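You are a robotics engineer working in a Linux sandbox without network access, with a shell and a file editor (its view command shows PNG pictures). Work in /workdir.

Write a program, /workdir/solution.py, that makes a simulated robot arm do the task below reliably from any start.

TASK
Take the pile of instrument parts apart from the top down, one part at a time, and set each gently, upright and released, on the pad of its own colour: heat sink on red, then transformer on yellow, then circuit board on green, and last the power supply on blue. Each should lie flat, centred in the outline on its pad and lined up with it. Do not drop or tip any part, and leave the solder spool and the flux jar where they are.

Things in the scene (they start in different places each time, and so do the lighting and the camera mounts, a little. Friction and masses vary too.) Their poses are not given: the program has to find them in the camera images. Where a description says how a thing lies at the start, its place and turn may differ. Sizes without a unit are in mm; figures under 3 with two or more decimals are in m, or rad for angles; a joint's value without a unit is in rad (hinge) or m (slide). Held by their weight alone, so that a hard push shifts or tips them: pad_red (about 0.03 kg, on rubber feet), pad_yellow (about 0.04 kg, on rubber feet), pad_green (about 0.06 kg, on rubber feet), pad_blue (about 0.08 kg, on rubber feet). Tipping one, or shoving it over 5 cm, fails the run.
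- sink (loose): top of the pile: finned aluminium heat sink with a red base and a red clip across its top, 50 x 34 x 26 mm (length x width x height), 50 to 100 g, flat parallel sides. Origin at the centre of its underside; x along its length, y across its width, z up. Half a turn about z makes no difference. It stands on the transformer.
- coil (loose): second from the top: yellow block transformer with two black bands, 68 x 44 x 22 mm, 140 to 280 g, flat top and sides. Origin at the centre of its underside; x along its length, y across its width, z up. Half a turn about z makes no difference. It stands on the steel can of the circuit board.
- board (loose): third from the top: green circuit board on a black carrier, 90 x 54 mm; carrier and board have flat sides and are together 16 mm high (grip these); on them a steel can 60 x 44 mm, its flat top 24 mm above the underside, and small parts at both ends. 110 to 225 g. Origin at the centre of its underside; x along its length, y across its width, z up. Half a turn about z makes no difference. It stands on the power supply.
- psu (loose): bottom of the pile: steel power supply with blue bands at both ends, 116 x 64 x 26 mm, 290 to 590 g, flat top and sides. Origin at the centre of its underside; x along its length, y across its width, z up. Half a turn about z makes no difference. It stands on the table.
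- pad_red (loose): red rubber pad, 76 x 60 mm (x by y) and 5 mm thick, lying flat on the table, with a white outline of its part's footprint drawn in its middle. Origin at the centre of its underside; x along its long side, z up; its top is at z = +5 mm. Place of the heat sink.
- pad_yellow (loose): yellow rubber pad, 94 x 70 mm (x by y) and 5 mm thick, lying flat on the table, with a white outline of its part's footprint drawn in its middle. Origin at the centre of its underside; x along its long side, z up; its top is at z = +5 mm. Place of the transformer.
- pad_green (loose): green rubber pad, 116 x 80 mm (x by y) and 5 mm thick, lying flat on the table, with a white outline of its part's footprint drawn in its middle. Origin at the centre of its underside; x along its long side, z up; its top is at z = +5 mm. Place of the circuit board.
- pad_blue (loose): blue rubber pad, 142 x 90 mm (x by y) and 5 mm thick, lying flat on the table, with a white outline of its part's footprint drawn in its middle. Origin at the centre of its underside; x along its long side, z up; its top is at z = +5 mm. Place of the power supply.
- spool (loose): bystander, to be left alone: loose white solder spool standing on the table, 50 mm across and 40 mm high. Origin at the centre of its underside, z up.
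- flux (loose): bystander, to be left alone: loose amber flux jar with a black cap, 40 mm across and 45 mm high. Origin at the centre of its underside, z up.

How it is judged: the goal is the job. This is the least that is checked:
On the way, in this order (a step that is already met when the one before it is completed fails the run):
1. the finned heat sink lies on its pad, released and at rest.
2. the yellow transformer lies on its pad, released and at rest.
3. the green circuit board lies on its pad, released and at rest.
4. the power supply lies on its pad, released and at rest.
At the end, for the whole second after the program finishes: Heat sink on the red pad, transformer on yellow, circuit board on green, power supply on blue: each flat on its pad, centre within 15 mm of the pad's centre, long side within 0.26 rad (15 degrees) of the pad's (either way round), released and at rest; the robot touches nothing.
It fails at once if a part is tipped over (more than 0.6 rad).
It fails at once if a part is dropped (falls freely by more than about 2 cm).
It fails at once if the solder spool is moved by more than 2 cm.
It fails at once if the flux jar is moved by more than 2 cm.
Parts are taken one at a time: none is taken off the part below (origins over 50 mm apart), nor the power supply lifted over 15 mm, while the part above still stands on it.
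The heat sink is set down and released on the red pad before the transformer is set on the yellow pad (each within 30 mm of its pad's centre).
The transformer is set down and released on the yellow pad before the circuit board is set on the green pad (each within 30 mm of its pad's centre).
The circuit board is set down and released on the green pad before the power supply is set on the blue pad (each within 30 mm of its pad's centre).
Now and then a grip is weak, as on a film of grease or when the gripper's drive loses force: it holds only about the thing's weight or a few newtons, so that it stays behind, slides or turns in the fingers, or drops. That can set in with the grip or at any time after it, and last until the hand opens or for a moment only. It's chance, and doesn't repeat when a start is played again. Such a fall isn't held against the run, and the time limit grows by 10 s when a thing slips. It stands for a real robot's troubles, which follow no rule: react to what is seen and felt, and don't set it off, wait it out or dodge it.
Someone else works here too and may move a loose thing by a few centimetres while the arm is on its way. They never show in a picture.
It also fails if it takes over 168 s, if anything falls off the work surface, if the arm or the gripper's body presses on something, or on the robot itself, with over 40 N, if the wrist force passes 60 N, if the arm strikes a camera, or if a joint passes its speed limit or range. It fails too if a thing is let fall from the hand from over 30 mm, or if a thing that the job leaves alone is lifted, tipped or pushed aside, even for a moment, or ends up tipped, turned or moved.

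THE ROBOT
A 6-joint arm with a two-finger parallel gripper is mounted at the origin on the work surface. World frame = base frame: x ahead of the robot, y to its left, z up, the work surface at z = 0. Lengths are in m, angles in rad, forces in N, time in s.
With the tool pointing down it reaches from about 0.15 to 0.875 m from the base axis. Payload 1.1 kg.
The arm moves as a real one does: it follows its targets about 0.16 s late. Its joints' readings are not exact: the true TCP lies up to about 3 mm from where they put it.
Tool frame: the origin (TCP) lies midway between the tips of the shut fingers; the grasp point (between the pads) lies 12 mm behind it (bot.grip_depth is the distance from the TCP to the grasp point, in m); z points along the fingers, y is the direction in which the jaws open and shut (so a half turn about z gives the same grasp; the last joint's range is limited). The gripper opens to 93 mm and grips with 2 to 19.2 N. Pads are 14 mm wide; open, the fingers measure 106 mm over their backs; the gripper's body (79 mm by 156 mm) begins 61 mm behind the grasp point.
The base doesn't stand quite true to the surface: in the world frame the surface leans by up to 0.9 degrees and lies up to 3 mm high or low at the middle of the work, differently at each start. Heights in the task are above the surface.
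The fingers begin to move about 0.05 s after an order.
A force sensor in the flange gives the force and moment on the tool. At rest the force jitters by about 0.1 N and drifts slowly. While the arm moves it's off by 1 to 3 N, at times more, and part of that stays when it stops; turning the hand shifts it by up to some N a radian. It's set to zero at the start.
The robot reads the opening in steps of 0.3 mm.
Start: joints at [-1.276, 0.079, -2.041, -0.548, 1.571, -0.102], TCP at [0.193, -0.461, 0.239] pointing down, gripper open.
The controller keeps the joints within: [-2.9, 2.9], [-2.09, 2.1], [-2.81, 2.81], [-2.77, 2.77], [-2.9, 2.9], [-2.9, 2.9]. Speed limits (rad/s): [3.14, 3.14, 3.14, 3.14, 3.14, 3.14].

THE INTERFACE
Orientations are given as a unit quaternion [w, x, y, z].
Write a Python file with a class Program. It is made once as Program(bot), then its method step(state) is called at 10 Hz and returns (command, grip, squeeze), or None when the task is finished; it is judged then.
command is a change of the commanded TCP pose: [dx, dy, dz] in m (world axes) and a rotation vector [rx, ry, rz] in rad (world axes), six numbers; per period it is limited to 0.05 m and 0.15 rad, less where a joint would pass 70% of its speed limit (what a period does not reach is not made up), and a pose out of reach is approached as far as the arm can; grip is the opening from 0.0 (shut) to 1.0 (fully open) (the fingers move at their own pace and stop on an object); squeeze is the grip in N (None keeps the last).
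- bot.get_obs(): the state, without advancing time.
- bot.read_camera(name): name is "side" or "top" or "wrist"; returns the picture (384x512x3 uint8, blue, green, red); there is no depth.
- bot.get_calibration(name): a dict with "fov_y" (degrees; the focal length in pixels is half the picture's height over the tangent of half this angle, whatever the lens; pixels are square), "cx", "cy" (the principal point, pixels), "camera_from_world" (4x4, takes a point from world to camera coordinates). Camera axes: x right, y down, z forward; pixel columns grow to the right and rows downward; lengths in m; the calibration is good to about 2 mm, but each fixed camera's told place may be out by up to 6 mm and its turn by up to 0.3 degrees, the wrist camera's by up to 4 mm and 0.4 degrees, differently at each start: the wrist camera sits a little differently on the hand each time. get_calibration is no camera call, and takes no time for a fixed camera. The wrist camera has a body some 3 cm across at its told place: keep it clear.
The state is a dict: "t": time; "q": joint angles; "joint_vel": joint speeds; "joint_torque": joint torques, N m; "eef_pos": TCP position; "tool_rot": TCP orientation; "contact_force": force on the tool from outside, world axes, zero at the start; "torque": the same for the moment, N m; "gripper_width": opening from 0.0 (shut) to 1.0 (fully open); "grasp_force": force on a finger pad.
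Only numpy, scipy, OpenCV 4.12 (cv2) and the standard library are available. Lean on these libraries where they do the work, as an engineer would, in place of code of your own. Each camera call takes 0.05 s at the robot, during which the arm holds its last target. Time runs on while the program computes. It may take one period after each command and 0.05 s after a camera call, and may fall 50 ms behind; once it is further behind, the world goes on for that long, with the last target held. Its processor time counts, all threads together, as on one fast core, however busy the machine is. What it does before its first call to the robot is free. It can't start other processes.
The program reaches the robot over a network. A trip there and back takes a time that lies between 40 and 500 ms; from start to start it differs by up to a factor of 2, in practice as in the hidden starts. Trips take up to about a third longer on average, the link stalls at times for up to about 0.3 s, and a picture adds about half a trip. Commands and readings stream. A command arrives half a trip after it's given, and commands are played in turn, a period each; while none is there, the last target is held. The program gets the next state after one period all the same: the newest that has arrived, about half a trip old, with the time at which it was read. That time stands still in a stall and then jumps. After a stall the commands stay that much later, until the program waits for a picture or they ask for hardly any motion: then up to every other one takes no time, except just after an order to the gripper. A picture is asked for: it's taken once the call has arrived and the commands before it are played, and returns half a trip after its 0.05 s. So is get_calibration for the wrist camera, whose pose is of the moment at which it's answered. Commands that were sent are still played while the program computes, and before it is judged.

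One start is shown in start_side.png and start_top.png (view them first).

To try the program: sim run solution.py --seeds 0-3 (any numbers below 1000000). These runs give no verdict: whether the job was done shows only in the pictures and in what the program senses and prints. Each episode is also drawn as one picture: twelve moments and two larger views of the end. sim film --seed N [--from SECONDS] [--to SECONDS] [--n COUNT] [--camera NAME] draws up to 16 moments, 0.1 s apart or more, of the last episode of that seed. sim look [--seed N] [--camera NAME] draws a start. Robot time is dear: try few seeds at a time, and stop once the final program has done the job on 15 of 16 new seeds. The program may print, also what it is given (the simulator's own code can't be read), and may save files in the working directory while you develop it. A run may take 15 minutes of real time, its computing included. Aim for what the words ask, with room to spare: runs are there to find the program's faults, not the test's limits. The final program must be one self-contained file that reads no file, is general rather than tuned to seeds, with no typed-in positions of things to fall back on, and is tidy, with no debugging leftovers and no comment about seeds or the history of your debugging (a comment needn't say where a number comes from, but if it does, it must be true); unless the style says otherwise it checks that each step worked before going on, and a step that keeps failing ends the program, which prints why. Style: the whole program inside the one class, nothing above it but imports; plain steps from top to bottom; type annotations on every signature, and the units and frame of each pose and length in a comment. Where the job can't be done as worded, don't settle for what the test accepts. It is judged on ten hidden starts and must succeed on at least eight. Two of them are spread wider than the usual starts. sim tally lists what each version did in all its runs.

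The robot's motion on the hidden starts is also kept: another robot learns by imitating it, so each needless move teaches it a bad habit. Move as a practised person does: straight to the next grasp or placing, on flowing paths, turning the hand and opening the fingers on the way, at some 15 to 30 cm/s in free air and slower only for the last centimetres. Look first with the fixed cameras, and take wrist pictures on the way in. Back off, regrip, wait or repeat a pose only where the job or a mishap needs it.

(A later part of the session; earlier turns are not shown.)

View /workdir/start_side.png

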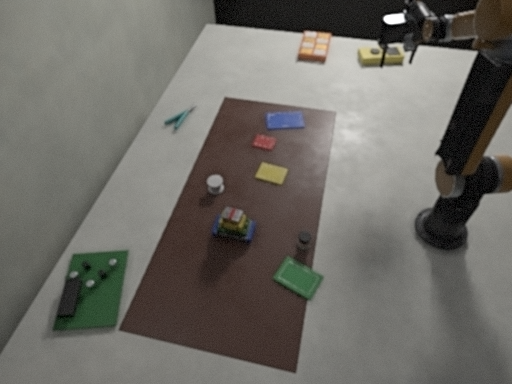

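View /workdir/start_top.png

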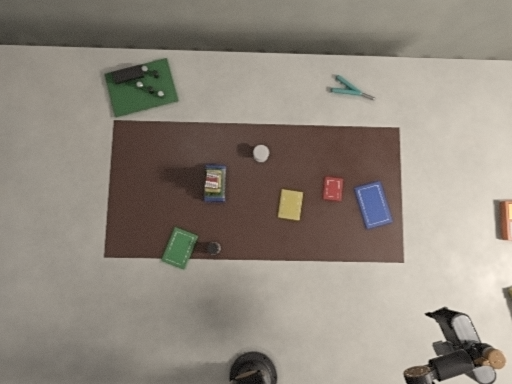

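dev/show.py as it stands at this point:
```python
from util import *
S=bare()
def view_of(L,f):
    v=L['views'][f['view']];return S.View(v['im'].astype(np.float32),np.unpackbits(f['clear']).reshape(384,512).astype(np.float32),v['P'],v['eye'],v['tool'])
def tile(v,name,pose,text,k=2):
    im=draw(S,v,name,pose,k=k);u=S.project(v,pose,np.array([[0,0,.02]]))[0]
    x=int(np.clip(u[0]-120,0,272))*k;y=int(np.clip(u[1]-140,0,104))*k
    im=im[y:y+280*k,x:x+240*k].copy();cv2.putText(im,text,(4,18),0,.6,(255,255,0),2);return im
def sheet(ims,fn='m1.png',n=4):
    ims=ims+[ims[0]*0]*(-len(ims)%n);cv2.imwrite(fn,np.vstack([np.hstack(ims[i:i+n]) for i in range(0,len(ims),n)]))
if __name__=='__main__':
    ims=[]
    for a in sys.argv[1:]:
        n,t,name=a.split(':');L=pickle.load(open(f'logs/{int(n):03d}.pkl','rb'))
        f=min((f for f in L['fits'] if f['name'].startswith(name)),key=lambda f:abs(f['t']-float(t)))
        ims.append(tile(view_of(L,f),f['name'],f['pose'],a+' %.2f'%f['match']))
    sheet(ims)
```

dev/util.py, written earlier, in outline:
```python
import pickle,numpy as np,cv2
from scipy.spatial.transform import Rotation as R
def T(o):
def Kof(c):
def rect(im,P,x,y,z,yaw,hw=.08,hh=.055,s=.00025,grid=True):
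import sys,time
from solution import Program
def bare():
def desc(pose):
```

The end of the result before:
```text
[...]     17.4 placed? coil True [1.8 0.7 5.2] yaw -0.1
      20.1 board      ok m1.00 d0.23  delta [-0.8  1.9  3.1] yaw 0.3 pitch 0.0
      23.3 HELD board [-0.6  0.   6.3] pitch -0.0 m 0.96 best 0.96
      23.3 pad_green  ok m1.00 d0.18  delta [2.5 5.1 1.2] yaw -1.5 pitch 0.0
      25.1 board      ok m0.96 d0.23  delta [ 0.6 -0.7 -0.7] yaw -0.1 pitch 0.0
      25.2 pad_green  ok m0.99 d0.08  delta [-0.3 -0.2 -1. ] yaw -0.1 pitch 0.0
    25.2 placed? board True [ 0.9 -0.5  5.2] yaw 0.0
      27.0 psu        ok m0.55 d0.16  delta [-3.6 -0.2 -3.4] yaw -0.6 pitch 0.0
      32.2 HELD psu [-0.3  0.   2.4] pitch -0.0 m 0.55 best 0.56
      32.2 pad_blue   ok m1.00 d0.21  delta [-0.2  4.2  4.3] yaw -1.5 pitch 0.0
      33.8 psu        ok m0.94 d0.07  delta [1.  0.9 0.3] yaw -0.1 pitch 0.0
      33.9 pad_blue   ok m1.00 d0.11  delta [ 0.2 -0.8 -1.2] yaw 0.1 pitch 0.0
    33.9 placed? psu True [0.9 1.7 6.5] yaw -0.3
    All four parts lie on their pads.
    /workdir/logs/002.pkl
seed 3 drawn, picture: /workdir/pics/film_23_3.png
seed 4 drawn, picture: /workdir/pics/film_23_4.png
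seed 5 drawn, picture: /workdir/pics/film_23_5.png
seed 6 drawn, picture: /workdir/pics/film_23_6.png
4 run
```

```bash
cd /workdir; python3 dev/show.py 4:32.5:psu 4:37.9:psu 4:39.5:psu 4:40.5:psu 5:31.3:psu 5:36.5:psu 5:38.2:psu 5:11.5:pad 2:27:psu 2:32.2:psu 3:7.7:sink 2:7.3:sink; cat > dev/steps.py <<'E'
from util import *
L=pickle.load(open(f'logs/{int(sys.argv[1]):03d}.pkl','rb'))
for st,aim,op,held,cpu in L['steps']:
    if float(sys.argv[2])<=st['t']<=float(sys.argv[3]): print('%.2f aim z %.1f z %.1f'%(st['t'],aim[2]*1e3,st['eef_pos'][2]*1e3),'xy',(st['eef_pos'][:2]*1e3).round(0),'dxy',((st['eef_pos']-aim[:3])[:2]*1e3).round(0),st['contact_force'].round(1),round(op*1e3),round(st['gripper_width']*93,1),round(st['grasp_force'],1),int(held),'%d'%(cpu*1e3))
E
python3 dev/steps.py 5 8 11.6
```

View /workdir/m1.png

```text
8.10 aim z 68.2 z 77.5 xy [544. 285.] dxy [-1. -0.] [-2.2 -1.8 -0.6] 0 33.8 8.8 1 31
8.10 aim z 63.4 z 77.5 xy [544. 285.] dxy [-3.  0.] [-2.2 -1.8 -0.6] 0 33.8 8.8 1 0
8.32 aim z 56.2 z 74.0 xy [545. 285.] dxy [-4.  1.] [-1.8 -2.2 -0.6] 0 33.8 8.8 1 0
8.42 aim z 46.3 z 71.8 xy [545. 285.] dxy [-4.  1.] [-1.9 -2.  -0.6] 0 33.8 8.8 1 0
8.51 aim z 35.8 z 68.6 xy [545. 286.] dxy [-3.  1.] [-2.3 -2.2 -0.4] 0 33.8 8.8 1 0
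8.60 aim z 26.0 z 64.3 xy [546. 286.] dxy [-2.  2.] [-2.3 -1.3  0.2] 0 33.8 8.8 1 1
8.71 aim z 19.0 z 57.2 xy [548. 285.] dxy [-1.  1.] [-1.1 -2.7 -0.2] 0 33.8 8.8 1 0
8.81 aim z 16.0 z 48.1 xy [548. 285.] dxy [-0.  1.] [-2.  -1.8 -0.2] 0 33.8 8.8 1 0
8.90 aim z 15.6 z 38.7 xy [548. 285.] dxy [-0.  0.] [-1.8 -2.3 -0.3] 0 33.8 8.8 1 0
9.00 aim z 14.9 z 28.7 xy [548. 284.] dxy [-0.  0.] [-2.6 -2.5 -0.5] 0 33.8 8.8 1 0
9.11 aim z 14.2 z 20.4 xy [548. 284.] dxy [-1.  0.] [-2.3 -1.5 -0.3] 0 33.8 8.8 1 0
9.22 aim z 13.5 z 16.3 xy [548. 284.] dxy [-0.  0.] [-2.2 -2.2 -0.7] 0 33.8 8.8 1 0
9.28 aim z 12.8 z 15.5 xy [548. 284.] dxy [-0.  0.] [-2.3 -2.3 -0.2] 0 33.8 8.8 1 0
9.28 aim z 12.1 z 15.5 xy [548. 284.] dxy [-0.  0.] [-2.3 -2.3 -0.2] 0 33.8 8.8 1 0
9.51 aim z 11.4 z 14.3 xy [548. 284.] dxy [0. 0.] [-2.3 -2.6 -0.1] 0 33.8 8.8 1 0
9.61 aim z 10.7 z 13.5 xy [548. 284.] dxy [-0.  0.] [-2.2 -2.3  0.3] 0 33.8 8.8 1 0
9.72 aim z 10.0 z 12.6 xy [548. 284.] dxy [-0.  0.] [-1.8 -2.  -0.3] 0 33.8 8.8 1 0
9.81 aim z 9.3 z 11.9 xy [548. 284.] dxy [-0.  0.] [-2.3 -1.9  0. ] 0 33.8 8.8 1 0
9.91 aim z 8.6 z 11.6 xy [549. 284.] dxy [0. 0.] [-2.2 -2.2  1.1] 0 33.8 8.8 1 0
10.00 aim z 7.9 z 11.0 xy [549. 284.] dxy [0. 0.] [-2.3 -2.4  1. ] 0 33.8 8.8 1 0
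10.11 aim z 7.2 z 10.1 xy [549. 284.] dxy [0. 0.] [-1.5 -1.9  0.8] 0 33.8 8.8 1 0
10.21 aim z 6.5 z 9.3 xy [549. 284.] dxy [0. 0.] [-1.9 -2.1  0.8] 0 33.8 8.8 1 0
10.31 aim z 5.8 z 8.5 xy [548. 284.] dxy [0. 0.] [-1.8 -2.1  0.9] 0 33.8 8.8 1 0
10.41 aim z 5.8 z 7.7 xy [548. 284.] dxy [-0.  0.] [-2.  -2.   1.1] 0 33.8 8.8 1 0
10.51 aim z 5.8 z 6.9 xy [548. 284.] dxy [-0.  0.] [-2.  -1.7  0.9] 0 33.8 8.8 1 0
10.61 aim z 5.8 z 6.7 xy [549. 284.] dxy [0. 0.] [-2.6 -2.3  2.8] 0 33.8 9.1 1 0
10.71 aim z 6.7 z 6.7 xy [549. 285.] dxy [1. 1.] [-2.7 -2.4  5. ] 54 33.8 9.1 0 0
10.81 aim z 6.7 z 6.6 xy [549. 285.] dxy [1. 1.] [-2.5 -2.5  5.7] 54 33.8 8.9 0 0
10.91 aim z 6.7 z 6.6 xy [549. 285.] dxy [1. 1.] [-2.9 -2.6  5.6] 54 33.8 8.8 0 0
11.02 aim z 7.5 z 6.7 xy [550. 284.] dxy [1. 0.] [-3.6 -4.9  7.7] 54 46.8 3.8 0 5
11.37 aim z 14.0 z 6.7 xy [550. 284.] dxy [ 1. -0.] [-4.  -5.6  8.8] 54 53.9 4.5 0 18
11.47 aim z 29.0 z 6.7 xy [550. 284.] dxy [ 1. -0.] [-3.8 -5.1  9.2] 64 53.9 4.5 0 23
11.58 aim z 53.4 z 7.0 xy [549. 284.] dxy [ 1. -0.] [-0.5 -1.9  2.1] 64 53.9 1.2 0 0
```

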